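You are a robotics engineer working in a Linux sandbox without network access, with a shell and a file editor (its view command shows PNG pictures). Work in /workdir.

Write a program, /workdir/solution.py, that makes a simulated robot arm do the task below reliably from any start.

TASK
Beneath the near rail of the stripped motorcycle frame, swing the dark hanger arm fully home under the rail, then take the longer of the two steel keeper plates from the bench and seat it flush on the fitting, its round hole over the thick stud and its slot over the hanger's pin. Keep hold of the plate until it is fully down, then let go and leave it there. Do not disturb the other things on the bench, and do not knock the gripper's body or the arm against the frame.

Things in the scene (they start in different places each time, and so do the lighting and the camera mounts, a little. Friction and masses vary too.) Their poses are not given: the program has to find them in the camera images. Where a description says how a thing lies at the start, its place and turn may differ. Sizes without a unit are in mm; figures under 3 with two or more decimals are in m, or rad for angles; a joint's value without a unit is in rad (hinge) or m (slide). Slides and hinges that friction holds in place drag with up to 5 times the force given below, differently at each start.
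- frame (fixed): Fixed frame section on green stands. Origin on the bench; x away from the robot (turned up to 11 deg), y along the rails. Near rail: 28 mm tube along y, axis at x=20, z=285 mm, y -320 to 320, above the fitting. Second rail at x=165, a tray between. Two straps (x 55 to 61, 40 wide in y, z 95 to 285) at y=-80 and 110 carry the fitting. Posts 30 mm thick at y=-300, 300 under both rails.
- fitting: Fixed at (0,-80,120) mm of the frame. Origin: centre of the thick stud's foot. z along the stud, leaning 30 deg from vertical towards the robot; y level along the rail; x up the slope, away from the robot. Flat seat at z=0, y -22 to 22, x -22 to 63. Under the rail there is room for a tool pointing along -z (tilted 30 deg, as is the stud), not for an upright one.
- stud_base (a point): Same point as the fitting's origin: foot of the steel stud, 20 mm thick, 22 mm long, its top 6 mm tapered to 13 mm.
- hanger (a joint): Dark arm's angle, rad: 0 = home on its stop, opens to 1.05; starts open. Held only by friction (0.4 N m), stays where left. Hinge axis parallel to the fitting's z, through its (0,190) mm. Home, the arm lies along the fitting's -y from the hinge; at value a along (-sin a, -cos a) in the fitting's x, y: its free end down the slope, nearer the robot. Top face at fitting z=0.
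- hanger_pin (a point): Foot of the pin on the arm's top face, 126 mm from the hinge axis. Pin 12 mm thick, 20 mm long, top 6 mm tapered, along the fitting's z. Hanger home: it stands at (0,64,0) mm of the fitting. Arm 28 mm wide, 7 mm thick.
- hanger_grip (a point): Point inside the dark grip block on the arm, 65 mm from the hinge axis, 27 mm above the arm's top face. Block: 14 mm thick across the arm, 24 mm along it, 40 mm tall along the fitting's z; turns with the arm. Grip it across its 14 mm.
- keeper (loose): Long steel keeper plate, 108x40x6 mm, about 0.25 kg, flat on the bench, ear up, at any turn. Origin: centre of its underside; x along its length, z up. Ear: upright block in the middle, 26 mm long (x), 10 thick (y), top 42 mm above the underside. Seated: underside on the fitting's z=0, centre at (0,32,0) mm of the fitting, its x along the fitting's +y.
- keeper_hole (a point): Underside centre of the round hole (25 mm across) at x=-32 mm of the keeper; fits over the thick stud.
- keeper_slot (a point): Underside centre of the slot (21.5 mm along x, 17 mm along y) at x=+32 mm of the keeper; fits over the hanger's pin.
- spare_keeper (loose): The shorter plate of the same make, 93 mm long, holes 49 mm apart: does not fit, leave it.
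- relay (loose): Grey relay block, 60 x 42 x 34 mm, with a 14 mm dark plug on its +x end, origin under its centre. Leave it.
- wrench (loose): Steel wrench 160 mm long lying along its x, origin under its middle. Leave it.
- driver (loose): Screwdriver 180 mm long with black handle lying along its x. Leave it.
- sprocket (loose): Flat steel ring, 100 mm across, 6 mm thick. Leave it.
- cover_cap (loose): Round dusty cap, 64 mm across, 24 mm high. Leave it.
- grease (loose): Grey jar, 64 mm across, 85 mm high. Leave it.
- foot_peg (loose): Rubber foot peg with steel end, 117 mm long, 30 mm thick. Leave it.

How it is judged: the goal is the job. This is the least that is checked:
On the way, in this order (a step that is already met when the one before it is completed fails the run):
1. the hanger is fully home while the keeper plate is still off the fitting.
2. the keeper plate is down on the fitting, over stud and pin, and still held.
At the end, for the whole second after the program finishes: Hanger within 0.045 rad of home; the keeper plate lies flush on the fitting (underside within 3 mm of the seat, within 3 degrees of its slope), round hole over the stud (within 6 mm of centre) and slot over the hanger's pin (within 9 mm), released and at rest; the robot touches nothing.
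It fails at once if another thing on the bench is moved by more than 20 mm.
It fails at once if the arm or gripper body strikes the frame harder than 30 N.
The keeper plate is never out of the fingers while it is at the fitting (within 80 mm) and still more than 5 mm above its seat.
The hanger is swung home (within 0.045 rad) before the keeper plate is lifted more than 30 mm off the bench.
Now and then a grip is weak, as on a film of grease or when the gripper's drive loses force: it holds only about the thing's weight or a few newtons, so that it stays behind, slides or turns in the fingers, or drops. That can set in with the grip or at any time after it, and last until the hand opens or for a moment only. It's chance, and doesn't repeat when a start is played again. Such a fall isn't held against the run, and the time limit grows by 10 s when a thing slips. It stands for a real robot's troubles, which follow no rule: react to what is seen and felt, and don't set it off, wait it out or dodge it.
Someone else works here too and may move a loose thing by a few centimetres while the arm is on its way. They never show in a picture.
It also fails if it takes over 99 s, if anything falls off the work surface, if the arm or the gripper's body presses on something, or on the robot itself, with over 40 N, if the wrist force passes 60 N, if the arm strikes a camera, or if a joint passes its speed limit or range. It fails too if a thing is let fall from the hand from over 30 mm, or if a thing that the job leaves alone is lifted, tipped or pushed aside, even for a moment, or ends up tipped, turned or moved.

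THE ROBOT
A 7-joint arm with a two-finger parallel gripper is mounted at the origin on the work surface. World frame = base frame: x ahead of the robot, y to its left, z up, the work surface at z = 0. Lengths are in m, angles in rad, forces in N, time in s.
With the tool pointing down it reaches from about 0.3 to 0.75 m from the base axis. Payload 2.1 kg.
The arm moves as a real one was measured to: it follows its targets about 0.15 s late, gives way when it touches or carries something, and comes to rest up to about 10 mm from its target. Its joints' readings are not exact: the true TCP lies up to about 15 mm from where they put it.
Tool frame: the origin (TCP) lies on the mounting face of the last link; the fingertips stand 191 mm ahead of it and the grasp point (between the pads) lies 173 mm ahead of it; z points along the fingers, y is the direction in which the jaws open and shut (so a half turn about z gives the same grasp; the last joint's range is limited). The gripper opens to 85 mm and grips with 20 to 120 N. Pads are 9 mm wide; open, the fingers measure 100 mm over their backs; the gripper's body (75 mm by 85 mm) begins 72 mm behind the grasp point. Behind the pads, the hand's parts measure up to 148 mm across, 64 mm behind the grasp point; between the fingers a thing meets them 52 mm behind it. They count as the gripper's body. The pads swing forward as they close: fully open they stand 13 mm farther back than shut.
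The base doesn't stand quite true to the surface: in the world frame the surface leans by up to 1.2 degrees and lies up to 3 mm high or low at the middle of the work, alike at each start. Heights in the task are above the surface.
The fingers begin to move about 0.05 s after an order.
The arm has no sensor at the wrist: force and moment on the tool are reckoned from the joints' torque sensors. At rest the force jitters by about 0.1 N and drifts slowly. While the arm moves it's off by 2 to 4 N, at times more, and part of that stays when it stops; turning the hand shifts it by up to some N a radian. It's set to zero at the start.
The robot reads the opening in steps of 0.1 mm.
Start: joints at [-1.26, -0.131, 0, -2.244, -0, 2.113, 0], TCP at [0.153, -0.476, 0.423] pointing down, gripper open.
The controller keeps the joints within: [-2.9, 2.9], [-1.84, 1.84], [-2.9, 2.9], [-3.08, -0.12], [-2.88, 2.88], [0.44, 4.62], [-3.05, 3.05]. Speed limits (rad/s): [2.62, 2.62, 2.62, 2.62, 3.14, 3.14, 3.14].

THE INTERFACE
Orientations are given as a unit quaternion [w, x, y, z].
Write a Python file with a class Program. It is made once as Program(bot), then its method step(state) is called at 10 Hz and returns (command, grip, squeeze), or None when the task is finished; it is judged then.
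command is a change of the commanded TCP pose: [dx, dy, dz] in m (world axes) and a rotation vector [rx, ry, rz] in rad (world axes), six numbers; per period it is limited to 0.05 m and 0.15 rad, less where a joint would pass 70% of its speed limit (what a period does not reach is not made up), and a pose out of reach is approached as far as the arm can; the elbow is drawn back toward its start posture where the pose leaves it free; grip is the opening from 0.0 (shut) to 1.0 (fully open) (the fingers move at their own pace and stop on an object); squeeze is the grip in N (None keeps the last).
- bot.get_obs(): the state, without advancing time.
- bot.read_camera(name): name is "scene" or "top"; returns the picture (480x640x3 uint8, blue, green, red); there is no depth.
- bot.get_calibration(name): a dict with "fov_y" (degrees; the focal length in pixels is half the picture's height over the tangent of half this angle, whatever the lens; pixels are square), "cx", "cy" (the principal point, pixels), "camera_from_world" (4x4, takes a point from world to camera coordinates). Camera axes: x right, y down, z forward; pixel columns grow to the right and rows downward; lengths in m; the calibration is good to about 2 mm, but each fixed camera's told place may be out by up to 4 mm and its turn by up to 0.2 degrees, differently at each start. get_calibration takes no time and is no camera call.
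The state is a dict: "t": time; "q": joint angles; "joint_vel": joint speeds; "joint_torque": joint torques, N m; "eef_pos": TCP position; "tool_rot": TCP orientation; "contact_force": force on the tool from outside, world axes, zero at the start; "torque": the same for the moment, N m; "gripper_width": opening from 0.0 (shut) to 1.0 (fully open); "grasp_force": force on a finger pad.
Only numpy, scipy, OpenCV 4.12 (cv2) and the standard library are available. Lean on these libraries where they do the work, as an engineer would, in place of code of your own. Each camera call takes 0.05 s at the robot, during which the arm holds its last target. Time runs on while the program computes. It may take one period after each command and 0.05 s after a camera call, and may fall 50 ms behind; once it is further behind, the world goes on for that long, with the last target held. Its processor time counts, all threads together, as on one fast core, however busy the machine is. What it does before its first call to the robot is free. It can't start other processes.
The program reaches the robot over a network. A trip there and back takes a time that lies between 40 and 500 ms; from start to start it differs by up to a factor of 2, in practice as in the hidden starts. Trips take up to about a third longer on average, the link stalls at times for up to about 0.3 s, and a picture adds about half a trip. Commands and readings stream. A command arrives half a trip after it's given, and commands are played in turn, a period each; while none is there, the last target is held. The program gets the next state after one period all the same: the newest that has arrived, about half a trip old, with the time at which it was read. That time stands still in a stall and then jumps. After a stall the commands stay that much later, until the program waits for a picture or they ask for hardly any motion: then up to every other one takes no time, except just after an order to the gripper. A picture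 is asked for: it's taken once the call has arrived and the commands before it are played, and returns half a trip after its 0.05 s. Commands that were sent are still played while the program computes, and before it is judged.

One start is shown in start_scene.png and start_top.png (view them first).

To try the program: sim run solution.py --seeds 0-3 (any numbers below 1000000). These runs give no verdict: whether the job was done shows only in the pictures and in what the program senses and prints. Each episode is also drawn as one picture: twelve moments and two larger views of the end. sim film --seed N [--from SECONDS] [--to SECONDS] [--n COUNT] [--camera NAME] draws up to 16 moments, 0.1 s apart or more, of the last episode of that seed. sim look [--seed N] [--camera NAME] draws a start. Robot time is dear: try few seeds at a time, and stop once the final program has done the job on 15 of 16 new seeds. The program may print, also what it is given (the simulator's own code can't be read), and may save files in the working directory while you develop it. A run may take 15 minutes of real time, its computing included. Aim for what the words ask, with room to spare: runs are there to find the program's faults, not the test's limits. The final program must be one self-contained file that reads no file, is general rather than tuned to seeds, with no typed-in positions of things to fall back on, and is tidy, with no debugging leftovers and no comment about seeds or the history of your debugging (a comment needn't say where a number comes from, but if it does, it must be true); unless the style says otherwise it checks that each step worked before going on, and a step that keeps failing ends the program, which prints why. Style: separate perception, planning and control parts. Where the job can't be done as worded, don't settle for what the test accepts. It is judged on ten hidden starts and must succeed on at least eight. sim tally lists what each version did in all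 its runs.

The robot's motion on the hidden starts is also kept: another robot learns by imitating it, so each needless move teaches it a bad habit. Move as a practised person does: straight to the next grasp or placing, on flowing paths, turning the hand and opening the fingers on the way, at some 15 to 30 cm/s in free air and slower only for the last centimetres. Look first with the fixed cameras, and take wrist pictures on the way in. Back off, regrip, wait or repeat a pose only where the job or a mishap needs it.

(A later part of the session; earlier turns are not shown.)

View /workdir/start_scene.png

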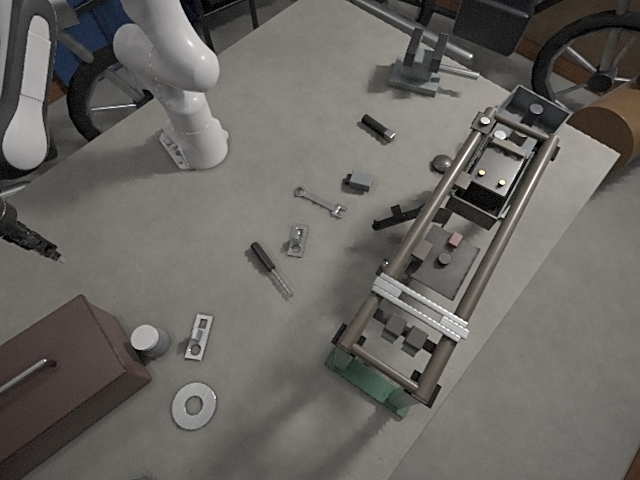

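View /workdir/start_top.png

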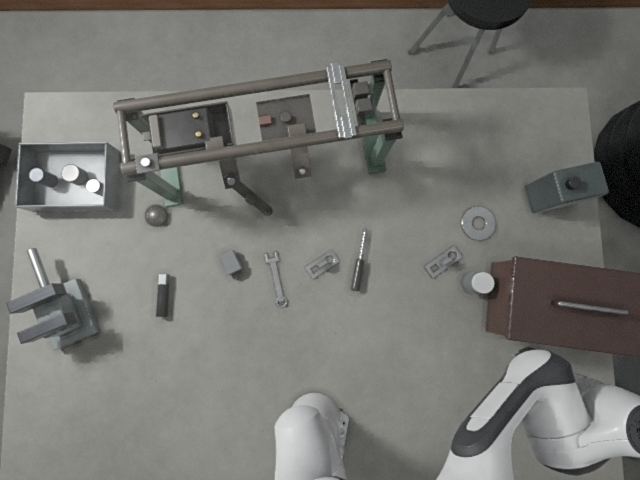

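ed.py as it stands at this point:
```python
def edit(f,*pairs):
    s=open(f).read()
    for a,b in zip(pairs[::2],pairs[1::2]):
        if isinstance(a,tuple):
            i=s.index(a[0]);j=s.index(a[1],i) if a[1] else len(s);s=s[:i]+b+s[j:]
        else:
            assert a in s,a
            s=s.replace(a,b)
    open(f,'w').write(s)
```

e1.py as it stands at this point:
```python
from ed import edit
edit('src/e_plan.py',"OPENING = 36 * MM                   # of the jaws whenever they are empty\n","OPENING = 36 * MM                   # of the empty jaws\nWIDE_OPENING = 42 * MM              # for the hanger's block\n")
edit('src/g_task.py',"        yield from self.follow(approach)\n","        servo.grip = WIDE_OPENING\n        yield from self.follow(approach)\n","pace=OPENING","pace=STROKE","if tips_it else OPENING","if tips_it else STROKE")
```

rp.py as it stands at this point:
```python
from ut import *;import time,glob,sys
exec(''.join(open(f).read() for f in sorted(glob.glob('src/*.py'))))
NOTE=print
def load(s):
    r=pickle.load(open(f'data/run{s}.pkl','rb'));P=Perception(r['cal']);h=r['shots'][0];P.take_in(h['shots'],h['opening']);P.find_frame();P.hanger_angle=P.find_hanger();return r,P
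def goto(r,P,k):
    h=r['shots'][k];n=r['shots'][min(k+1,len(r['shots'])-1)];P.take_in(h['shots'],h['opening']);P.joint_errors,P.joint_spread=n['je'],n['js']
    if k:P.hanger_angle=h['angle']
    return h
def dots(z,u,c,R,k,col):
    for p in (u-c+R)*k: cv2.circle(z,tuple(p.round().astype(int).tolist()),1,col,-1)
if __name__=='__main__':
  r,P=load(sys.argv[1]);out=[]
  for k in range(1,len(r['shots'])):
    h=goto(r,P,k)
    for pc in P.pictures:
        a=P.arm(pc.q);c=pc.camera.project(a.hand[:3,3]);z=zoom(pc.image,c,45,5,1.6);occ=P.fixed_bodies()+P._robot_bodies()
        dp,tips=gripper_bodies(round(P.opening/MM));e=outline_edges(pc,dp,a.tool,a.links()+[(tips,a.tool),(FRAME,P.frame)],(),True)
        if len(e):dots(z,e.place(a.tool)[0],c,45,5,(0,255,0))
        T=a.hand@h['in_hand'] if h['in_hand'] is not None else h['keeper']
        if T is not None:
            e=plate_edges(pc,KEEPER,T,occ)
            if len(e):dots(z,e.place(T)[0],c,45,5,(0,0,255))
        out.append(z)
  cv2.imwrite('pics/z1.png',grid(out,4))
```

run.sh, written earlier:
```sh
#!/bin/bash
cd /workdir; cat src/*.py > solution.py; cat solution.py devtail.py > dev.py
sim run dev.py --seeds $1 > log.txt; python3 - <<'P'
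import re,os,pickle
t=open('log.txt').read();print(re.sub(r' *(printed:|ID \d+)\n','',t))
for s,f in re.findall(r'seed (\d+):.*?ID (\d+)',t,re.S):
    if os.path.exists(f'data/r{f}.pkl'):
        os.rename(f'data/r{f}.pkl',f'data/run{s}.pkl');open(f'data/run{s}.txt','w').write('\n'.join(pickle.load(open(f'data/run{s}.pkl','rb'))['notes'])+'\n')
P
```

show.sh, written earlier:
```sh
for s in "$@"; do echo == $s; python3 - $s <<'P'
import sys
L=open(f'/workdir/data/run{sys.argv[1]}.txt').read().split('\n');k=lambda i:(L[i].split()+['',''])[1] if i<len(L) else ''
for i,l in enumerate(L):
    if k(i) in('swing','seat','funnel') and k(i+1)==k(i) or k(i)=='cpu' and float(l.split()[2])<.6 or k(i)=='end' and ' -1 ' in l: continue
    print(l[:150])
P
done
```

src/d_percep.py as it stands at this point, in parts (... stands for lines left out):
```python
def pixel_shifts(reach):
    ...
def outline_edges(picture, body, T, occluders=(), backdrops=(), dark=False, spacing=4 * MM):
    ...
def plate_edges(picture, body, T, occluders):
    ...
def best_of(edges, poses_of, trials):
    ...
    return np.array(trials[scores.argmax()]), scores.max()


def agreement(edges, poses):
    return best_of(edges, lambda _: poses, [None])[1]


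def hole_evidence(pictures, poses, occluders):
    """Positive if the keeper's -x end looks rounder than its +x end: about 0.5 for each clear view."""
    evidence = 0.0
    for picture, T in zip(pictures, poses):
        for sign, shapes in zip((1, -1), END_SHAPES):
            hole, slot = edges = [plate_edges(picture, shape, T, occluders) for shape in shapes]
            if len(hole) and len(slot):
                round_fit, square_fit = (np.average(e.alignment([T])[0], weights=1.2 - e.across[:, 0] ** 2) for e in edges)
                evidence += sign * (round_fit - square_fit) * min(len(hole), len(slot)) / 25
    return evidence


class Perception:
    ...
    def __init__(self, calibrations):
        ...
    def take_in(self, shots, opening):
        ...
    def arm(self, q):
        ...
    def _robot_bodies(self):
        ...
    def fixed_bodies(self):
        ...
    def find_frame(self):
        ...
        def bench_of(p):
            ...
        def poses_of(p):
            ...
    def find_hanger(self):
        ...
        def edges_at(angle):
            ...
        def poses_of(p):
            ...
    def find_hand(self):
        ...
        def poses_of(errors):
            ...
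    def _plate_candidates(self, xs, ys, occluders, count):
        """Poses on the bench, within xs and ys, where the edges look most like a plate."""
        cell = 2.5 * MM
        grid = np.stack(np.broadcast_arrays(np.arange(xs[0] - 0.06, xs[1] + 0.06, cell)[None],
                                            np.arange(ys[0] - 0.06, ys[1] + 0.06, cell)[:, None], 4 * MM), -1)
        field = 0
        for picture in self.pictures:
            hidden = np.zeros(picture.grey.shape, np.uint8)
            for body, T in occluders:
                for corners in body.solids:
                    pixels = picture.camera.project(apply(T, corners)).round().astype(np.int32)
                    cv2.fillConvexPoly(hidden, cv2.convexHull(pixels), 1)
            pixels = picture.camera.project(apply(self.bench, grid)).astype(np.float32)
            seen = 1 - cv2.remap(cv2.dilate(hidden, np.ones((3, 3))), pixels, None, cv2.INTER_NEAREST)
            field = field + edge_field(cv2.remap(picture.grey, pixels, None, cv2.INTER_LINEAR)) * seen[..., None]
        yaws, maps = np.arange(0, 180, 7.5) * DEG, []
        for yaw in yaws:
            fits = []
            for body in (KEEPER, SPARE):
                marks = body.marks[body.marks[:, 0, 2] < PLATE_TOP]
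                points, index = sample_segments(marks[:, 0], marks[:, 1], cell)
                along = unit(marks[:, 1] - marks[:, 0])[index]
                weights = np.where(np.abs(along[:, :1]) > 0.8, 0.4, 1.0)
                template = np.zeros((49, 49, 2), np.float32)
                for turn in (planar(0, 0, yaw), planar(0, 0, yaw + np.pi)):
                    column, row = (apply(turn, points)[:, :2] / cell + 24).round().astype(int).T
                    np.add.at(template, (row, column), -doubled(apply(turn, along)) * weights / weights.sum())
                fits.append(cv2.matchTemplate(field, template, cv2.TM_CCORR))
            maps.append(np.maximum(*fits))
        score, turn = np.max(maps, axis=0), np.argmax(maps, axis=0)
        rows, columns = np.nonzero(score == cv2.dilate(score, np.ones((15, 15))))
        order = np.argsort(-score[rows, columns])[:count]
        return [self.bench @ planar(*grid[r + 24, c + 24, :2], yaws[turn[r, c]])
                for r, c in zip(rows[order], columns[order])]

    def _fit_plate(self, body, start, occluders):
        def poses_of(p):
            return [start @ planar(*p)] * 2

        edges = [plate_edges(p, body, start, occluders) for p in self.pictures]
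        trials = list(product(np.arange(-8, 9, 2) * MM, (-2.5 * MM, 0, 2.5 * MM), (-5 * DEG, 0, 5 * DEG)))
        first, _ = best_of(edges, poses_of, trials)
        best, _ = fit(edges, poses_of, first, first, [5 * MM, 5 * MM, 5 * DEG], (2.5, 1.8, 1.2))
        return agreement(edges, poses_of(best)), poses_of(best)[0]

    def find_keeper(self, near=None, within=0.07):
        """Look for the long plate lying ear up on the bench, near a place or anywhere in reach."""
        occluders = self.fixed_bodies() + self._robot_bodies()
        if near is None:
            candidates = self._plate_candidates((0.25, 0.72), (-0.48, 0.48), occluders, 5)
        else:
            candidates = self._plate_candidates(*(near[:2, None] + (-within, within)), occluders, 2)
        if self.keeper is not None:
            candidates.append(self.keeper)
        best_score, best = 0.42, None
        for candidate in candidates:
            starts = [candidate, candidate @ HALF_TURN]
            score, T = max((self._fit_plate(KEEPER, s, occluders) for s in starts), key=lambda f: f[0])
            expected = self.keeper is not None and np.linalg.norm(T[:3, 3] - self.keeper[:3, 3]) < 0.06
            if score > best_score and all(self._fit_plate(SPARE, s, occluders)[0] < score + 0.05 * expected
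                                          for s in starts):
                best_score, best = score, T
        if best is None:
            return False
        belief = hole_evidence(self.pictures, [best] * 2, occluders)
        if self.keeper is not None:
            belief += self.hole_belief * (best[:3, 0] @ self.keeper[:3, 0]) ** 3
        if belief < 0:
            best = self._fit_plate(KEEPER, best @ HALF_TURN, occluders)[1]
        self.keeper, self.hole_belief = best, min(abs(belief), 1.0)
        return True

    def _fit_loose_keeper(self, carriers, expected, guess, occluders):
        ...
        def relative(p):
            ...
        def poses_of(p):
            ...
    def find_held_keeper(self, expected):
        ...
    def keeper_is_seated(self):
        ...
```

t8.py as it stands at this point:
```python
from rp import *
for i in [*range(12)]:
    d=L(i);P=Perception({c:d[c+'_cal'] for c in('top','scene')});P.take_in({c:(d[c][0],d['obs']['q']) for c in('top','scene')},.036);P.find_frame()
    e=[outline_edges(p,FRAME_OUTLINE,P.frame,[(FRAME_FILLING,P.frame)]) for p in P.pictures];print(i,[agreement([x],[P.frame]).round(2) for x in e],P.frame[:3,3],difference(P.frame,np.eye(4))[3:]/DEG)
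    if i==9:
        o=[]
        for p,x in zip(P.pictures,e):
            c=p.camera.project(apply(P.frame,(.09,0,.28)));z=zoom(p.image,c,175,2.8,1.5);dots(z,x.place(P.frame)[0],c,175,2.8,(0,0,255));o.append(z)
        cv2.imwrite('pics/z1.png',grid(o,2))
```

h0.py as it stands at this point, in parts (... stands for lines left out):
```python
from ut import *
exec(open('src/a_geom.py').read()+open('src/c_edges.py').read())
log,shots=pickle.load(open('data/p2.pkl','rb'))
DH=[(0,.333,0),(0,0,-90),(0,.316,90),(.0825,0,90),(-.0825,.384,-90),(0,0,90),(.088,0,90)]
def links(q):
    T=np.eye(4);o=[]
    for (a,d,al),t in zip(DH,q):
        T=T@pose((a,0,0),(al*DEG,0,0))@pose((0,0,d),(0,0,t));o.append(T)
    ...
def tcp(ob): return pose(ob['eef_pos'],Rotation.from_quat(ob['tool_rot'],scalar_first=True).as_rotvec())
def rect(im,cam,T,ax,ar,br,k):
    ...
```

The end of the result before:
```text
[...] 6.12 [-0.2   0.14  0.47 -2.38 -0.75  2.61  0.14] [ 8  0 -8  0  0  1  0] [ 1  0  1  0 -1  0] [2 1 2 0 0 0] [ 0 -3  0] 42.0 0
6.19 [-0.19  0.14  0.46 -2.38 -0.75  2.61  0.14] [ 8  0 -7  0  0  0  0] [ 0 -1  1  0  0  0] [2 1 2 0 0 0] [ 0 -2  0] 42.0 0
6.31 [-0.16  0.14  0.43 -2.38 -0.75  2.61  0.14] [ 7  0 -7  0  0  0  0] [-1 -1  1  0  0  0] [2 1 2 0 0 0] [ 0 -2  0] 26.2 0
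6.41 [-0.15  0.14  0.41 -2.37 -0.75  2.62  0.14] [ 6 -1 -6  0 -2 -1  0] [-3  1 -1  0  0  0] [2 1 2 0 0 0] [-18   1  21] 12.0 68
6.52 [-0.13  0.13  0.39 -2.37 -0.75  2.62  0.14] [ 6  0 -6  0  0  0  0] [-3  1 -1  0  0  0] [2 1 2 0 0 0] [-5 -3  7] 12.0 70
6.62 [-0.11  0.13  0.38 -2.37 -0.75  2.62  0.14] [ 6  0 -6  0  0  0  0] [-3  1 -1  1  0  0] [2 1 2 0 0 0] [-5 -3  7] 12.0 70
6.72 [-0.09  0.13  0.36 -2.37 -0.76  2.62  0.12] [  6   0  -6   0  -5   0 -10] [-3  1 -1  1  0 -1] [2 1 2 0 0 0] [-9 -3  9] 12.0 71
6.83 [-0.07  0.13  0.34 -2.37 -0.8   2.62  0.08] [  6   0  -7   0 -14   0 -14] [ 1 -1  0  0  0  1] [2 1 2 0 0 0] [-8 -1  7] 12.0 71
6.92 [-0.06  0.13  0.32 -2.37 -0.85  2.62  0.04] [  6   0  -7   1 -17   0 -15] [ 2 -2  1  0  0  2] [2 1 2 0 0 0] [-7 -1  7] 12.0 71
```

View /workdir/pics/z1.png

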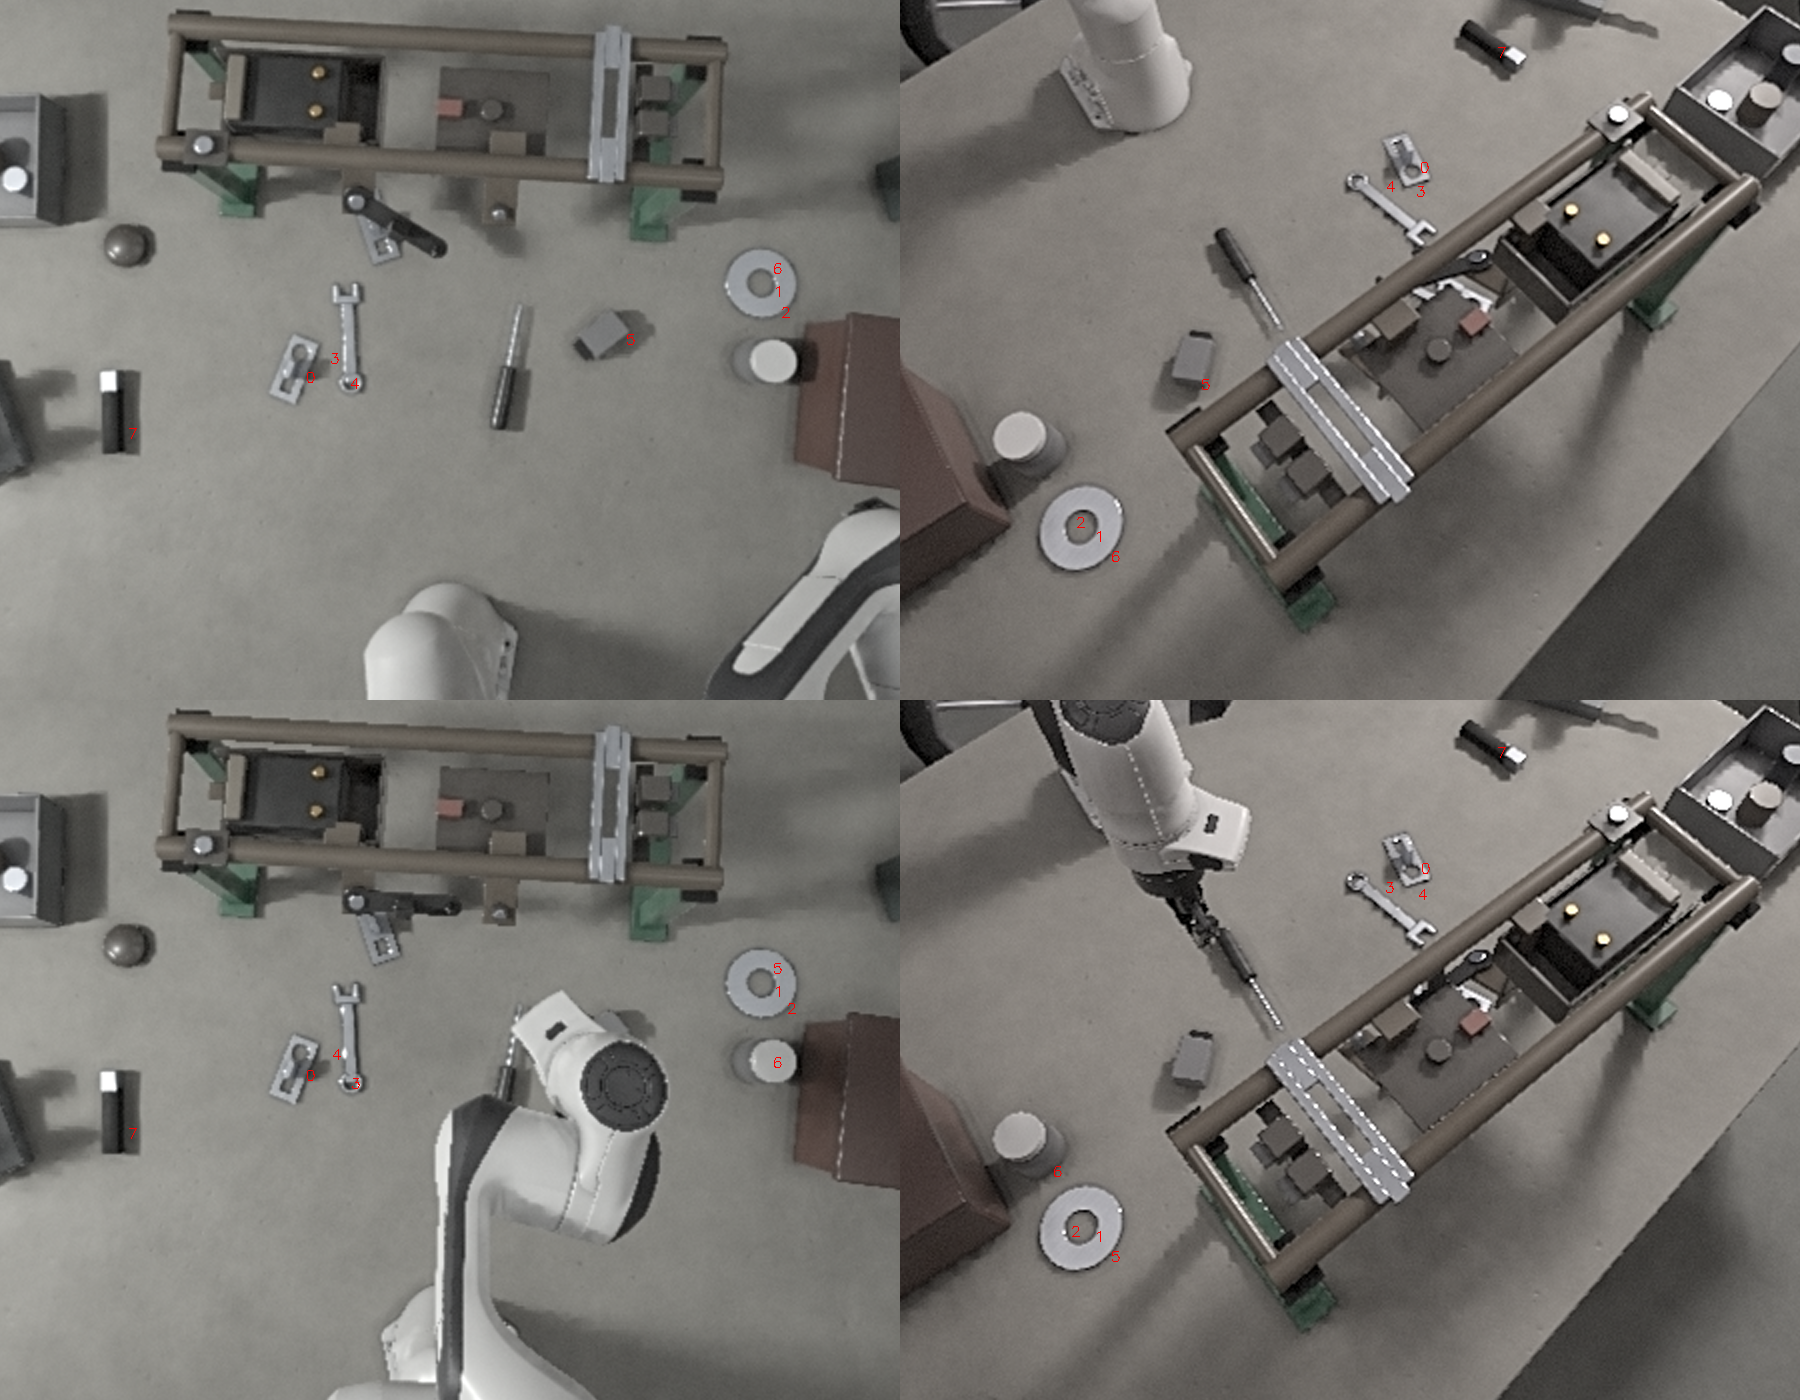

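```bash
cd /workdir && cat > e1.py <<'E'
from ed import edit
edit('src/d_percep.py',
"        field = 0\n","        field = in_view = 0\n",
"            field = field + edge_field(","            in_view = in_view + seen.astype(np.float32)\n            field = field + edge_field(",
"                template = np.zeros((49, 49, 2), np.float32)","                template, footprint = np.zeros((49, 49, 2), np.float32), np.zeros((49, 49), np.float32)",
"                fits.append(cv2.matchTemplate(field, template, cv2.TM_CCORR))","""                    np.add.at(footprint, (row, column), weights[:, 0] / weights.sum())
                fits.append(cv2.matchTemplate(field, template, cv2.TM_CCORR)
                            / (cv2.matchTemplate(in_view, footprint, cv2.TM_CCORR) + 0.5))""")
E
python3 e1.py; cat > t15.py <<'E'
from rp import *
out=[]
def go(name,P):
    occ=P.fixed_bodies()+P._robot_bodies();t=time.process_time()
    C=P._plate_candidates((0.25,0.72),(-0.48,0.48),occ,6);t=time.process_time()-t;im=cv2.resize(P.pictures[0].image,None,fx=3,fy=3,interpolation=cv2.INTER_CUBIC);o=[]
    for n,c in enumerate(C):
        sc=[max((P._fit_plate(b,s,occ) for s in (c,c@HALF_TURN)),key=lambda f:f[0]) for b in (KEEPER,SPARE)];o.append([round(float(s[0]),2) for s in sc])
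        cv2.putText(im,str(n),tuple((3*P.pictures[0].camera.project(c[:3,3])+14).astype(int).tolist()),0,.6,(0,0,255),2)
    P.keeper=None;print(name,round(t,2),o,P.find_keeper(),P.hole_belief)
    if P.keeper is not None:
        for u in plate_edges(P.pictures[0],KEEPER,P.keeper,occ).place(P.keeper)[0]:cv2.circle(im,tuple((3*u+1).round().astype(int).tolist()),1,(0,255,0),-1)
    c=(3*P.pictures[0].camera.project(apply(P.frame,[-.06,0,0]))).astype(int);out.append(im[c[1]-170:c[1]+190,c[0]-330:c[0]+330])
for s,k in((29,0),(29,2),(108,0),(108,2)):
    r,P=load(s);goto(r,P,k);go((s,k),P)
for i in (101,115,125,129,131,136):
    d=L(i);P=Perception({c:d[c+'_cal'] for c in('top','scene')});P.take_in({c:(d[c][0],d['obs']['q']) for c in('top','scene')},.036);P.find_frame();P.hanger_angle=P.find_hanger();go(i,P)
cv2.imwrite('pics/z1.png',grid(out,3))
E
python3 t15.py
```

View /workdir/pics/z1.png

```text
(29, 0) 0.31 [[0.51, 0.66], [0.55, 0.37], [0.45, 0.38], [0.21, 0.28], [0.15, 0.28], [0.28, 0.29]] True 0.302264199482129
(29, 2) 0.3 [[0.46, 0.56], [0.42, 0.35], [0.45, 0.45], [0.25, 0.32], [0.16, 0.29], [0.28, 0.3]] False 0.0
(108, 0) 0.3 [[0.58, 0.35], [0.48, 0.61], [0.22, 0.28], [0.4, 0.46], [0.3, 0.4], [0.18, 0.17]] True 0.43934365315948715
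(108, 2) 0.3 [[0.61, 0.46], [0.48, 0.61], [0.32, 0.33], [0.31, 0.39], [0.39, 0.46], [0.16, 0.13]] True 0.4735674661041589
101 0.3 [[0.43, 0.31], [0.42, 0.31], [0.3, 0.32], [0.3, 0.29], [0.12, 0.08], [0.28, 0.37]] True 0.09643047077447633
115 0.3 [[0.33, 0.42], [0.22, 0.34], [0.48, 0.49], [0.24, 0.31], [0.38, 0.34], [0.37, 0.32]] False 0.0
125 0.3 [[0.5, 0.63], [0.61, 0.62], [0.18, 0.24], [0.39, 0.4], [0.34, 0.44], [0.25, 0.3]] False 0.0
129 0.3 [[0.41, 0.57], [0.41, 0.36], [0.38, 0.4], [0.13, 0.15], [0.28, 0.22], [0.33, 0.4]] False 0.0
131 0.29 [[0.28, 0.41], [0.48, 0.43], [0.34, 0.29], [0.35, 0.35], [0.08, 0.15], [0.12, 0.08]] True 0.0
136 0.3 [[0.35, 0.22], [0.5, 0.5], [0.25, 0.22], [0.26, 0.37], [0.14, 0.14], [0.21, 0.18]] True 0.0
```

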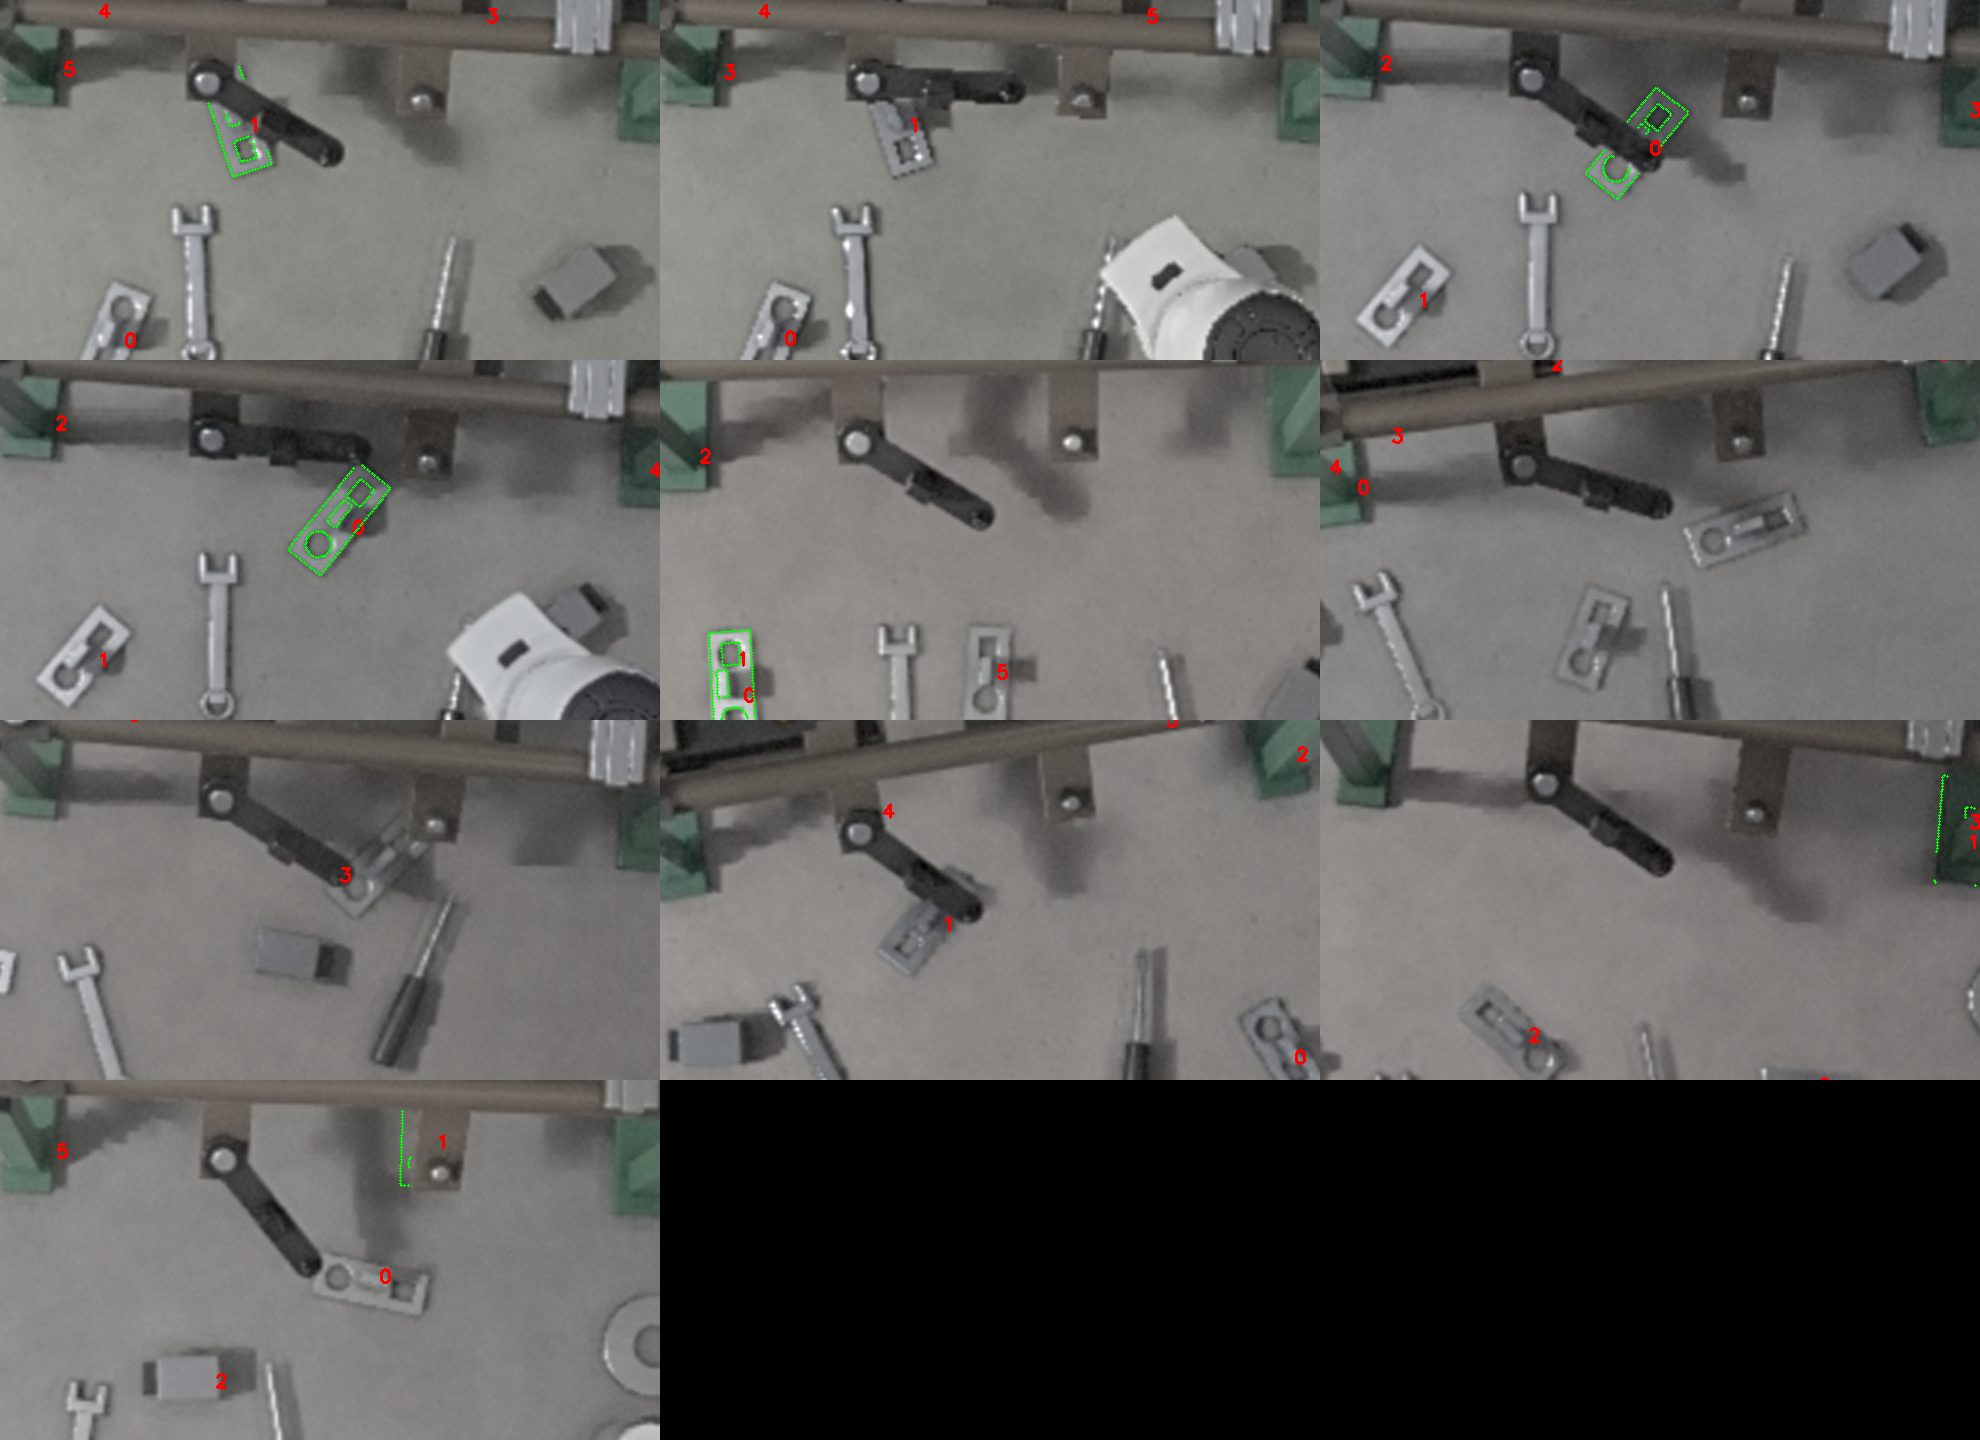

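```bash
cd /workdir && cat > e1.py <<'E'
from ed import edit
edit('src/d_percep.py',
"/ (cv2.matchTemplate(in_view, footprint, cv2.TM_CCORR) + 0.5))","/ np.sqrt(cv2.matchTemplate(in_view, footprint, cv2.TM_CCORR) + 0.1))",
("        order = np.argsort(-score[rows, columns])[:count]","    def _fit_plate"),'''        order = np.argsort(-score[rows, columns])
        places = (self.bench @ planar(*grid[r + 24, c + 24, :2], yaws[turn[r, c]])
                  for r, c in zip(rows[order], columns[order]))
        return list(islice(filter(self._has_room, places), count))

    def _has_room(self, plate):
        """Whether a plate could lie there: on the robot's side of the frame and clear of its stands."""
        spine = apply(inverse(self.frame) @ plate, np.outer((-45, 0, 45), (MM, 0, 0)))
        return spine[1, 0] < 0.06 and FRAME_STANDS.distance(spine).min() > 8 * MM

''')
E
python3 e1.py; cat > t16.py <<'E'
from rp import *
from multiprocessing import Pool
NOTE=lambda *a:None
def go(name,P):
    occ=P.fixed_bodies()+P._robot_bodies()
    C=P._plate_candidates((0.25,0.72),(-0.48,0.48),occ,5);o=[]
    for n,c in enumerate(C):
        r=[]
        for b in (KEEPER,SPARE):
            sc,T=max((P._fit_plate(b,s,occ) for s in (c,c@HALF_TURN)),key=lambda f:f[0])
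            E=[plate_edges(p,b,T,occ) for p in P.pictures];a=np.concatenate([e.alignment([T])[0] for e in E]);pt=np.concatenate([e.points for e in E])
            m=(np.abs(pt)<(45.5*MM,14*MM,10*MM)).all(1);r.append('%2.0f/%2.0f'%(100*sc,100*a[m].sum()/(m.sum()+10)))
        o.append(' '.join(r)+' n%3d'%len(a))
    return f'{name!s:10}'+' | '.join(o)
def one(a):
    if isinstance(a,tuple): r,P=load(a[0]);goto(r,P,a[1]);return go(a,P)
    d=L(a);P=Perception({c:d[c+'_cal'] for c in('top','scene')});P.take_in({c:(d[c][0],d['obs']['q']) for c in('top','scene')},.036);P.find_frame();P.hanger_angle=P.find_hanger();return go(a,P)
for l in Pool(4).map(one,[(s,k) for s in (0,4,7,8,9,108,*range(20,30)) for k in (0,2)]+[(29,3),(29,4),(29,5),1,2,3,5,6,10,11,125,129]):print(l)
E
OMP_NUM_THREADS=1 python3 t16.py
```

```text
(0, 0)    45/27 61/54 n303 | 63/53 49/46 n250 | 21/17 17/-10 n325 | 33/19 40/15 n321 | 27/35 27/36 n304
(0, 2)    45/27 63/57 n303 | 56/50 42/42 n235 | 28/ 9 24/ 8 n300 | 13/15 12/-8 n320 | 37/40 35/39 n184
(4, 0)    60/52 41/31 n316 | 45/25 57/41 n310 | 11/21 14/20 n318 | 19/18 14/-1 n327 | 26/15 24/-2 n315
(4, 2)    46/28 56/37 n188 | 50/45 38/32 n197 | 31/44 33/40 n186 | 11/21 15/20 n318 | 19/18 13/-0 n329
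(7, 0)    57/43 50/34 n178 | 43/26 58/44 n259 | 18/33 11/20 n321 | 31/10 40/18 n318 | 13/ 3 13/ 2 n320
(7, 2)    44/24 58/45 n259 | 57/44 49/35 n176 | 18/37 10/14 n324 | 16/15 14/16 n316 | 21/26 23/23 n274
(8, 0)    46/24 67/63 n317 | 68/56 51/32 n232 | 16/17 13/-6 n331 | 33/17 41/18 n316 | 29/11 39/17 n318
(8, 2)    43/19 60/57 n317 | 56/46 37/14 n205 | 15/15 12/-10 n319 | 28/14 36/14 n317 | 32/14 41/15 n316
(9, 0)    71/66 49/33 n324 | 41/35 58/58 n311 | 25/12 23/ 5 n312 | 15/13 13/-12 n319 | 11/21 16/16 n270
(9, 2)    62/53 43/21 n191 | 38/32 50/47 n311 | 23/13 21/ 7 n308 | 11/21 16/15 n258 | 21/-2 32/ 5 n 90
(108, 0)  48/33 61/44 n317 | 59/54 38/19 n123 | 30/14 40/24 n316 | 18/17 17/ 6 n322 | 21/ 9 24/ 8 n306
(108, 2)  48/32 61/44 n317 | 61/43 46/39 n169 | 31/15 39/25 n316 | 16/15 13/-14 n320 | 18/14 19/ 3 n313
(20, 0)   70/55 51/28 n318 | 45/29 64/56 n321 | 26/16 23/ 7 n310 | 17/16 14/-9 n329 | 31/15 39/20 n316
(20, 2)   45/30 64/56 n321 | 69/58 50/36 n174 | 25/17 21/ 3 n321 | 17/20 14/-9 n326 | 29/14 38/19 n316
(21, 0)   62/52 45/26 n314 | 46/32 60/53 n319 | 20/24 16/ 9 n319 | 17/12 14/-7 n324 | 29/16 30/15 n316
(21, 2)   43/28 58/56 n319 | 65/50 57/43 n145 | 16/ 9 15/-4 n322 | 12/ 9 16/21 n318 | 19/ 7 20/ 3 n323
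(22, 0)   75/66 53/35 n327 | 48/34 61/51 n312 | 16/17 12/ 1 n329 | 24/41 19/41 n322 | 11/16 16/28 n311
(22, 2)   46/24 62/53 n312 | 68/60 49/40 n140 | 17/19 16/ 8 n321 | 52/61 51/57 n 99 | 12/19 17/29 n312
(23, 0)   64/56 45/32 n311 | 40/26 54/46 n245 | 19/17 17/ 6 n321 | 18/32 10/15 n328 | 17/23 15/17 n287
(23, 2)   65/52 49/35 n199 | 43/24 58/52 n245 | 19/15 17/ 7 n322 | 17/32  9/16 n328 | 38/11 41/13 n176
(24, 0)   73/65 49/30 n288 | 52/30 71/61 n314 | 24/31 25/28 n238 | 18/17 13/-10 n330 | 26/46 26/46 n235
(24, 2)   63/66 52/34 n324 | 50/29 69/59 n303 | 18/17 14/-11 n328 | 25/49 25/46 n279 | 17/21 13/14 n228
(25, 0)   71/58 56/36 n277 | 52/44 58/46 n222 | 17/17 16/ 3 n322 | 33/ 9 39/19 n314 | 19/23 17/20 n196
(25, 2)   47/34 64/55 n241 | 65/53 49/19 n249 | 17/18 16/ 3 n322 | 16/34 16/34 n246 | 35/18 40/16 n319
(26, 0)   62/52 42/25 n315 | 44/31 61/57 n327 | 17/16 16/ 7 n326 | 12/10 17/21 n310 | 20/33 21/30 n321
(26, 2)   42/35 61/58 n328 | 52/47 35/17 n134 | 19/14 18/ 7 n322 | 11/11 13/13 n311 | 13/16  7/16 n317
(27, 0)   72/63 49/35 n321 | 50/38 71/65 n309 | 10/22 17/22 n320 | 17/17 14/-5 n331 | 30/19 41/21 n316
(27, 2)   10/24 18/31 n316 | 68/56 52/32 n128 | 18/14 15/ 4 n326 | 19/33 12/17 n317 | 35/16 42/18 n316
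(28, 0)   70/61 43/26 n317 | 53/31 71/62 n325 | 27/21 38/14 n317 | 18/17 14/-8 n331 | 24/41 24/42 n310
(28, 2)   46/22 72/63 n325 | 72/64 42/14 n153 | 33/ 9 42/11 n319 | 15/13 12/-12 n320 | 25/30 30/31 n154
(29, 0)   51/30 66/51 n315 | 19/17 17/ 3 n324 | 55/44 37/17 n147 | 17/38 12/17 n325 |  7/27 12/34 n313
(29, 2)   46/31 56/44 n315 | 18/16 14/-11 n320 | 18/39 17/24 n317 | 42/31 35/ 8 n149 | 10/ 7 19/27 n311
(29, 3)   50/29 64/50 n299 | 22/22 17/ 3 n324 | 18/40 13/21 n317 | 48/40 36/ 7 n148 | 16/36 12/18 n320
(29, 4)   46/31 55/44 n314 | 18/17 13/-12 n320 | 42/32 35/ 8 n149 | 18/39 16/25 n317 |  9/ 9 20/29 n313
(29, 5)   48/29 59/47 n284 | 18/18 14/-12 n320 | 17/40 15/23 n317 | 39/31 33/ 8 n148 | 15/32 20/38 n213
1         47/25 66/55 n323 | 59/47 42/27 n314 | 37/15 44/15 n317 | 15/13 13/ 0 n320 | 17/15 21/ 8 n320
2         58/57 44/35 n323 | 43/22 52/30 n324 | 34/10 39/13 n321 | 17/16 15/ 5 n326 | 17/ 6 19/10 n321
3         63/64 43/28 n320 | 18/16 13/-7 n330 | 39/30 47/34 n272 |  8/ 2 10/ 2 n313 | 31/15 37/15 n314
5         63/52 48/23 n282 | 39/23 50/37 n311 | 22/ 2 25/-1 n321 | 18/18 18/-3 n322 | 13/19 19/17 n314
6         69/61 45/26 n322 | 44/25 61/49 n317 | 18/23 21/25 n221 | 14/14 14/ 8 n327 | 19/26 17/21 n328
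10        72/64 48/17 n313 | 49/30 64/50 n311 | 30/47 27/41 n292 | 22/33 25/32 n312 | 13/21 15/28 n321
11        51/24 70/56 n326 | 70/62 47/30 n312 | 18/17 14/18 n322 | 27/ 3 23/ 4 n316 | 17/32 16/28 n322
125       50/28 63/45 n313 | 34/24 44/23 n315 | 26/16 25/11 n315 | 16/32 18/27 n274 | 10/ 6 12/11 n317
129       41/26 57/55 n318 | 41/30 36/10 n186 | 10/ 3 14/ 3 n316 | 24/16 20/11 n313 | 13/11 15/17 n178
```

```bash
cd /workdir && cat > e1.py <<'E'
from ed import edit
edit('src/d_percep.py',
"        return agreement(edges, poses_of(best)), poses_of(best)[0]\n\n    def find_keeper","        return plate_agreement(edges, poses_of(best)), poses_of(best)[0]\n\n    def find_keeper",
"occluders, 5)","occluders, 7)","occluders, 2)","occluders, 3)",
"0.42, None","0.33, None",
"""            if score > best_score and all(self._fit_plate(SPARE, s, occluders)[0] < score + 0.05 * expected
                                          for s in starts):""","""            lead = -0.02 if expected else 0.04
            if score > best_score and all(score - self._fit_plate(SPARE, s, occluders)[0] > lead for s in starts):""")
edit('src/c_edges.py',"def hole_evidence(",'''def plate_agreement(edges, poses):
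    """As agreement, but a plate's openings must bear it out too."""
    scores = np.concatenate([e.alignment([T])[0] for e, T in zip(edges, poses)])
    openings = (np.abs(np.concatenate([e.points for e in edges])) < (46 * MM, 14 * MM, PLATE_TOP)).all(axis=1)
    return min(scores.sum() / (len(scores) + 10), scores[openings].sum() / (openings.sum() + 10) + 0.1)


def hole_evidence(''')
E
python3 e1.py; ./run.sh 29,125,129,30,31; ./show.sh 29 125 129 30 31
```

```text
seed 29: ran (2.27 s, 0.53 s of it while the program computed)
  peaks (forces smoothed over 0.04 s; joint_speed as a share of its limit): {'wrist_N': 0.05, 'joint_speed': 0.0}
    Traceback (most recent call last):
      File "/workdir/dev.py", line 1416, in step
        try: r=super().step(st)
               ~~~~~~~~~~~~^^^^
      File "/workdir/dev.py", line 1107, in step
        return next(self.orders, None)
      File "/workdir/dev.py", line 1121, in job
        yield from step()
      File "/workdir/dev.py", line 1222, in survey
        if world.find_keeper():
           ~~~~~~~~~~~~~~~~~^^
      File "/workdir/dev.py", line 639, in find_keeper
        score, T = max((self._fit_plate(KEEPER, s, occluders) for s in starts), key=lambda f: f[0])
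                   ~~~^^^^^^^^^^^^^^^^^^^^^^^^^^^^^^^^^^^^^^^^^^^^^^^^^^^^^^^^^^^^^^^^^^^^^^^^^^^^^
      File "/workdir/dev.py", line 639, in <genexpr>
        score, T = max((self._fit_plate(KEEPER, s, occluders) for s in starts), key=lambda f: f[0])
                        ~~~~~~~~~~~~~~~^^^^^^^^^^^^^^^^^^^^^^
      File "/workdir/dev.py", line 625, in _fit_plate
        return plate_agreement(edges, poses_of(best)), poses_of(best)[0]
               ^^^^^^^^^^^^^^^
    NameError: name 'plate_agreement' is not defined
seed 125: ran (2.35 s, 0.59 s of it while the program computed)
  peaks (forces smoothed over 0.04 s; joint_speed as a share of its limit): {'wrist_N': 0.06, 'joint_speed': 0.0}
    Traceback (most recent call last):
      File "/workdir/dev.py", line 1416, in step
        try: r=super().step(st)
               ~~~~~~~~~~~~^^^^
      File "/workdir/dev.py", line 1107, in step
        return next(self.orders, None)
      File "/workdir/dev.py", line 1121, in job
        yield from step()
      File "/workdir/dev.py", line 1222, in survey
        if world.find_keeper():
           ~~~~~~~~~~~~~~~~~^^
      File "/workdir/dev.py", line 639, in find_keeper
        score, T = max((self._fit_plate(KEEPER, s, occluders) for s in starts), key=lambda f: f[0])
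                   ~~~^^^^^^^^^^^^^^^^^^^^^^^^^^^^^^^^^^^^^^^^^^^^^^^^^^^^^^^^^^^^^^^^^^^^^^^^^^^^^
      File "/workdir/dev.py", line 639, in <genexpr>
        score, T = max((self._fit_plate(KEEPER, s, occluders) for s in starts), key=lambda f: f[0])
                        ~~~~~~~~~~~~~~~^^^^^^^^^^^^^^^^^^^^^^
      File "/workdir/dev.py", line 625, in _fit_plate
        return plate_agreement(edges, poses_of(best)), poses_of(best)[0]
               ^^^^^^^^^^^^^^^
    NameError: name 'plate_agreement' is not defined
seed 129: ran (2.16 s, 0.55 s of it while the program computed)
  peaks (forces smoothed over 0.04 s; joint_speed as a share of its limit): {'wrist_N': 0.05, 'joint_speed': 0.0}
    Traceback (most recent call last):
      File "/workdir/dev.py", line 1416, in step
        try: r=super().step(st)
               ~~~~~~~~~~~~^^^^
      File "/workdir/dev.py", line 1107, in step
        return next(self.orders, None)
      File "/workdir/dev.py", line 1121, in job
        yield from step()
      File "/workdir/dev.py", line 1222, in survey
        if world.find_keeper():
           ~~~~~~~~~~~~~~~~~^^
      File "/workdir/dev.py", line 639, in find_keeper
        score, T = max((self._fit_plate(KEEPER, s, occluders) for s in starts), key=lambda f: f[0])
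                   ~~~^^^^^^^^^^^^^^^^^^^^^^^^^^^^^^^^^^^^^^^^^^^^^^^^^^^^^^^^^^^^^^^^^^^^^^^^^^^^^
      File "/workdir/dev.py", line 639, in <genexpr>
        score, T = max((self._fit_plate(KEEPER, s, occluders) for s in starts), key=lambda f: f[0])
                        ~~~~~~~~~~~~~~~^^^^^^^^^^^^^^^^^^^^^^
      File "/workdir/dev.py", line 625, in _fit_plate
        return plate_agreement(edges, poses_of(best)), poses_of(best)[0]
               ^^^^^^^^^^^^^^^
    NameError: name 'plate_agreement' is not defined
seed 30: ran (2.23 s, 0.56 s of it while the program computed)
  peaks (forces smoothed over 0.04 s; joint_speed as a share of its limit): {'wrist_N': 0.05, 'joint_speed': 0.0}
    Traceback (most recent call last):
      File "/workdir/dev.py", line 1416, in step
        try: r=super().step(st)
               ~~~~~~~~~~~~^^^^
      File "/workdir/dev.py", line 1107, in step
        return next(self.orders, None)
      File "/workdir/dev.py", line 1121, in job
        yield from step()
      File "/workdir/dev.py", line 1222, in survey
        if world.find_keeper():
           ~~~~~~~~~~~~~~~~~^^
      File "/workdir/dev.py", line 639, in find_keeper
        score, T = max((self._fit_plate(KEEPER, s, occluders) for s in starts), key=lambda f: f[0])
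                   ~~~^^^^^^^^^^^^^^^^^^^^^^^^^^^^^^^^^^^^^^^^^^^^^^^^^^^^^^^^^^^^^^^^^^^^^^^^^^^^^
      File "/workdir/dev.py", line 639, in <genexpr>
        score, T = max((self._fit_plate(KEEPER, s, occluders) for s in starts), key=lambda f: f[0])
                        ~~~~~~~~~~~~~~~^^^^^^^^^^^^^^^^^^^^^^
      File "/workdir/dev.py", line 625, in _fit_plate
        return plate_agreement(edges, poses_of(best)), poses_of(best)[0]
               ^^^^^^^^^^^^^^^
    NameError: name 'plate_agreement' is not defined
seed 31: ran (2.23 s, 0.53 s of it while the program computed)
  peaks (forces smoothed over 0.04 s; joint_speed as a share of its limit): {'wrist_N': 0.05, 'joint_speed': 0.0}
    Traceback (most recent call last):
      File "/workdir/dev.py", line 1416, in step
        try: r=super().step(st)
               ~~~~~~~~~~~~^^^^
      File "/workdir/dev.py", line 1107, in step
        return next(self.orders, None)
      File "/workdir/dev.py", line 1121, in job
        yield from step()
      File "/workdir/dev.py", line 1222, in survey
        if world.find_keeper():
           ~~~~~~~~~~~~~~~~~^^
      File "/workdir/dev.py", line 639, in find_keeper
        score, T = max((self._fit_plate(KEEPER, s, occluders) for s in starts), key=lambda f: f[0])
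                   ~~~^^^^^^^^^^^^^^^^^^^^^^^^^^^^^^^^^^^^^^^^^^^^^^^^^^^^^^^^^^^^^^^^^^^^^^^^^^^^^
      File "/workdir/dev.py", line 639, in <genexpr>
        score, T = max((self._fit_plate(KEEPER, s, occluders) for s in starts), key=lambda f: f[0])
                        ~~~~~~~~~~~~~~~^^^^^^^^^^^^^^^^^^^^^^
      File "/workdir/dev.py", line 625, in _fit_plate
        return plate_agreement(edges, poses_of(best)), poses_of(best)[0]
               ^^^^^^^^^^^^^^^
    NameError: name 'plate_agreement' is not defined
5 run

== 29
0.36 Traceback (most recent call last):
  File "/workdir/dev.py", line 1416, in step
    try: r=super().step(st)
           ~~~~~~~~~~~~^^^^
  File "/workdir/dev.py", line 1107, in step
    return next(self.orders, None)
  File "/workdir/dev.py", line 1121, in job
    yield from step()
  File "/workdir/dev.py", line 1222, in survey
    if world.find_keeper():
       ~~~~~~~~~~~~~~~~~^^
  File "/workdir/dev.py", line 639, in find_keeper
    score, T = max((self._fit_plate(KEEPER, s, occluders) for s in starts), key=lambda f: f[0])
               ~~~^^^^^^^^^^^^^^^^^^^^^^^^^^^^^^^^^^^^^^^^^^^^^^^^^^^^^^^^^^^^^^^^^^^^^^^^^^^^^
  File "/workdir/dev.py", line 639, in <genexpr>
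    score, T = max((self._fit_plate(KEEPER, s, occluders) for s in starts), key=lambda f: f[0])
                    ~~~~~~~~~~~~~~~^^^^^^^^^^^^^^^^^^^^^^
  File "/workdir/dev.py", line 625, in _fit_plate
    return plate_agreement(edges, poses_of(best)), poses_of(best)[0]
           ^^^^^^^^^^^^^^^
NameError: name 'plate_agreement' is not defined


== 125
0.39 Traceback (most recent call last):
  File "/workdir/dev.py", line 1416, in step
    try: r=super().step(st)
           ~~~~~~~~~~~~^^^^
  File "/workdir/dev.py", line 1107, in step
    return next(self.orders, None)
  File "/workdir/dev.py", line 1121, in job
    yield from step()
  File "/workdir/dev.py", line 1222, in survey
    if world.find_keeper():
       ~~~~~~~~~~~~~~~~~^^
  File "/workdir/dev.py", line 639, in find_keeper
    score, T = max((self._fit_plate(KEEPER, s, occluders) for s in starts), key=lambda f: f[0])
               ~~~^^^^^^^^^^^^^^^^^^^^^^^^^^^^^^^^^^^^^^^^^^^^^^^^^^^^^^^^^^^^^^^^^^^^^^^^^^^^^
  File "/workdir/dev.py", line 639, in <genexpr>
    score, T = max((self._fit_plate(KEEPER, s, occluders) for s in starts), key=lambda f: f[0])
                    ~~~~~~~~~~~~~~~^^^^^^^^^^^^^^^^^^^^^^
  File "/workdir/dev.py", line 625, in _fit_plate
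    return plate_agreement(edges, poses_of(best)), poses_of(best)[0]
           ^^^^^^^^^^^^^^^
NameError: name 'plate_agreement' is not defined


== 129
0.28 Traceback (most recent call last):
  File "/workdir/dev.py", line 1416, in step
    try: r=super().step(st)
           ~~~~~~~~~~~~^^^^
  File "/workdir/dev.py", line 1107, in step
    return next(self.orders, None)
  File "/workdir/dev.py", line 1121, in job
    yield from step()
  File "/workdir/dev.py", line 1222, in survey
    if world.find_keeper():
       ~~~~~~~~~~~~~~~~~^^
  File "/workdir/dev.py", line 639, in find_keeper
    score, T = max((self._fit_plate(KEEPER, s, occluders) for s in starts), key=lambda f: f[0])
               ~~~^^^^^^^^^^^^^^^^^^^^^^^^^^^^^^^^^^^^^^^^^^^^^^^^^^^^^^^^^^^^^^^^^^^^^^^^^^^^^
  File "/workdir/dev.py", line 639, in <genexpr>
    score, T = max((self._fit_plate(KEEPER, s, occluders) for s in starts), key=lambda f: f[0])
                    ~~~~~~~~~~~~~~~^^^^^^^^^^^^^^^^^^^^^^
  File "/workdir/dev.py", line 625, in _fit_plate
    return plate_agreement(edges, poses_of(best)), poses_of(best)[0]
           ^^^^^^^^^^^^^^^
NameError: name 'plate_agreement' is not defined


== 30
0.35 Traceback (most recent call last):
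  File "/workdir/dev.py", line 1416, in step
    try: r=super().step(st)
           ~~~~~~~~~~~~^^^^
  File "/workdir/dev.py", line 1107, in step
    return next(self.orders, None)
  File "/workdir/dev.py", line 1121, in job
    yield from step()
  File "/workdir/dev.py", line 1222, in survey
    if world.find_keeper():
       ~~~~~~~~~~~~~~~~~^^
  File "/workdir/dev.py", line 639, in find_keeper
    score, T = max((self._fit_plate(KEEPER, s, occluders) for s in starts), key=lambda f: f[0])
               ~~~^^^^^^^^^^^^^^^^^^^^^^^^^^^^^^^^^^^^^^^^^^^^^^^^^^^^^^^^^^^^^^^^^^^^^^^^^^^^^
  File "/workdir/dev.py", line 639, in <genexpr>
    score, T = max((self._fit_plate(KEEPER, s, occluders) for s in starts), key=lambda f: f[0])
                    ~~~~~~~~~~~~~~~^^^^^^^^^^^^^^^^^^^^^^
  File "/workdir/dev.py", line 625, in _fit_plate
    return plate_agreement(edges, poses_of(best)), poses_of(best)[0]
           ^^^^^^^^^^^^^^^
NameError: name 'plate_agreement' is not defined


== 31
0.35 Traceback (most recent call last):
  File "/workdir/dev.py", line 1416, in step
    try: r=super().step(st)
           ~~~~~~~~~~~~^^^^
  File "/workdir/dev.py", line 1107, in step
    return next(self.orders, None)
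  File "/workdir/dev.py", line 1121, in job
    yield from step()
  File "/workdir/dev.py", line 1222, in survey
    if world.find_keeper():
       ~~~~~~~~~~~~~~~~~^^
  File "/workdir/dev.py", line 639, in find_keeper
    score, T = max((self._fit_plate(KEEPER, s, occluders) for s in starts), key=lambda f: f[0])
               ~~~^^^^^^^^^^^^^^^^^^^^^^^^^^^^^^^^^^^^^^^^^^^^^^^^^^^^^^^^^^^^^^^^^^^^^^^^^^^^^
  File "/workdir/dev.py", line 639, in <genexpr>
    score, T = max((self._fit_plate(KEEPER, s, occluders) for s in starts), key=lambda f: f[0])
                    ~~~~~~~~~~~~~~~^^^^^^^^^^^^^^^^^^^^^^
  File "/workdir/dev.py", line 625, in _fit_plate
    return plate_agreement(edges, poses_of(best)), poses_of(best)[0]
           ^^^^^^^^^^^^^^^
NameError: name 'plate_agreement' is not defined


Traceback (most recent call last):
  File "/workdir/e1.py", line 9, in <module>
    edit('src/c_edges.py',"def hole_evidence(",'''def plate_agreement(edges, poses):
    ~~~~^^^^^^^^^^^^^^^^^^^^^^^^^^^^^^^^^^^^^^^^^^^^^^^^^^^^^^^^^^^^^^^^^^^^^^^^^^^^
  File "/workdir/ed.py", line 7, in edit
    assert a in s,a
           ^^^^^^
AssertionError: def hole_evidence(
```

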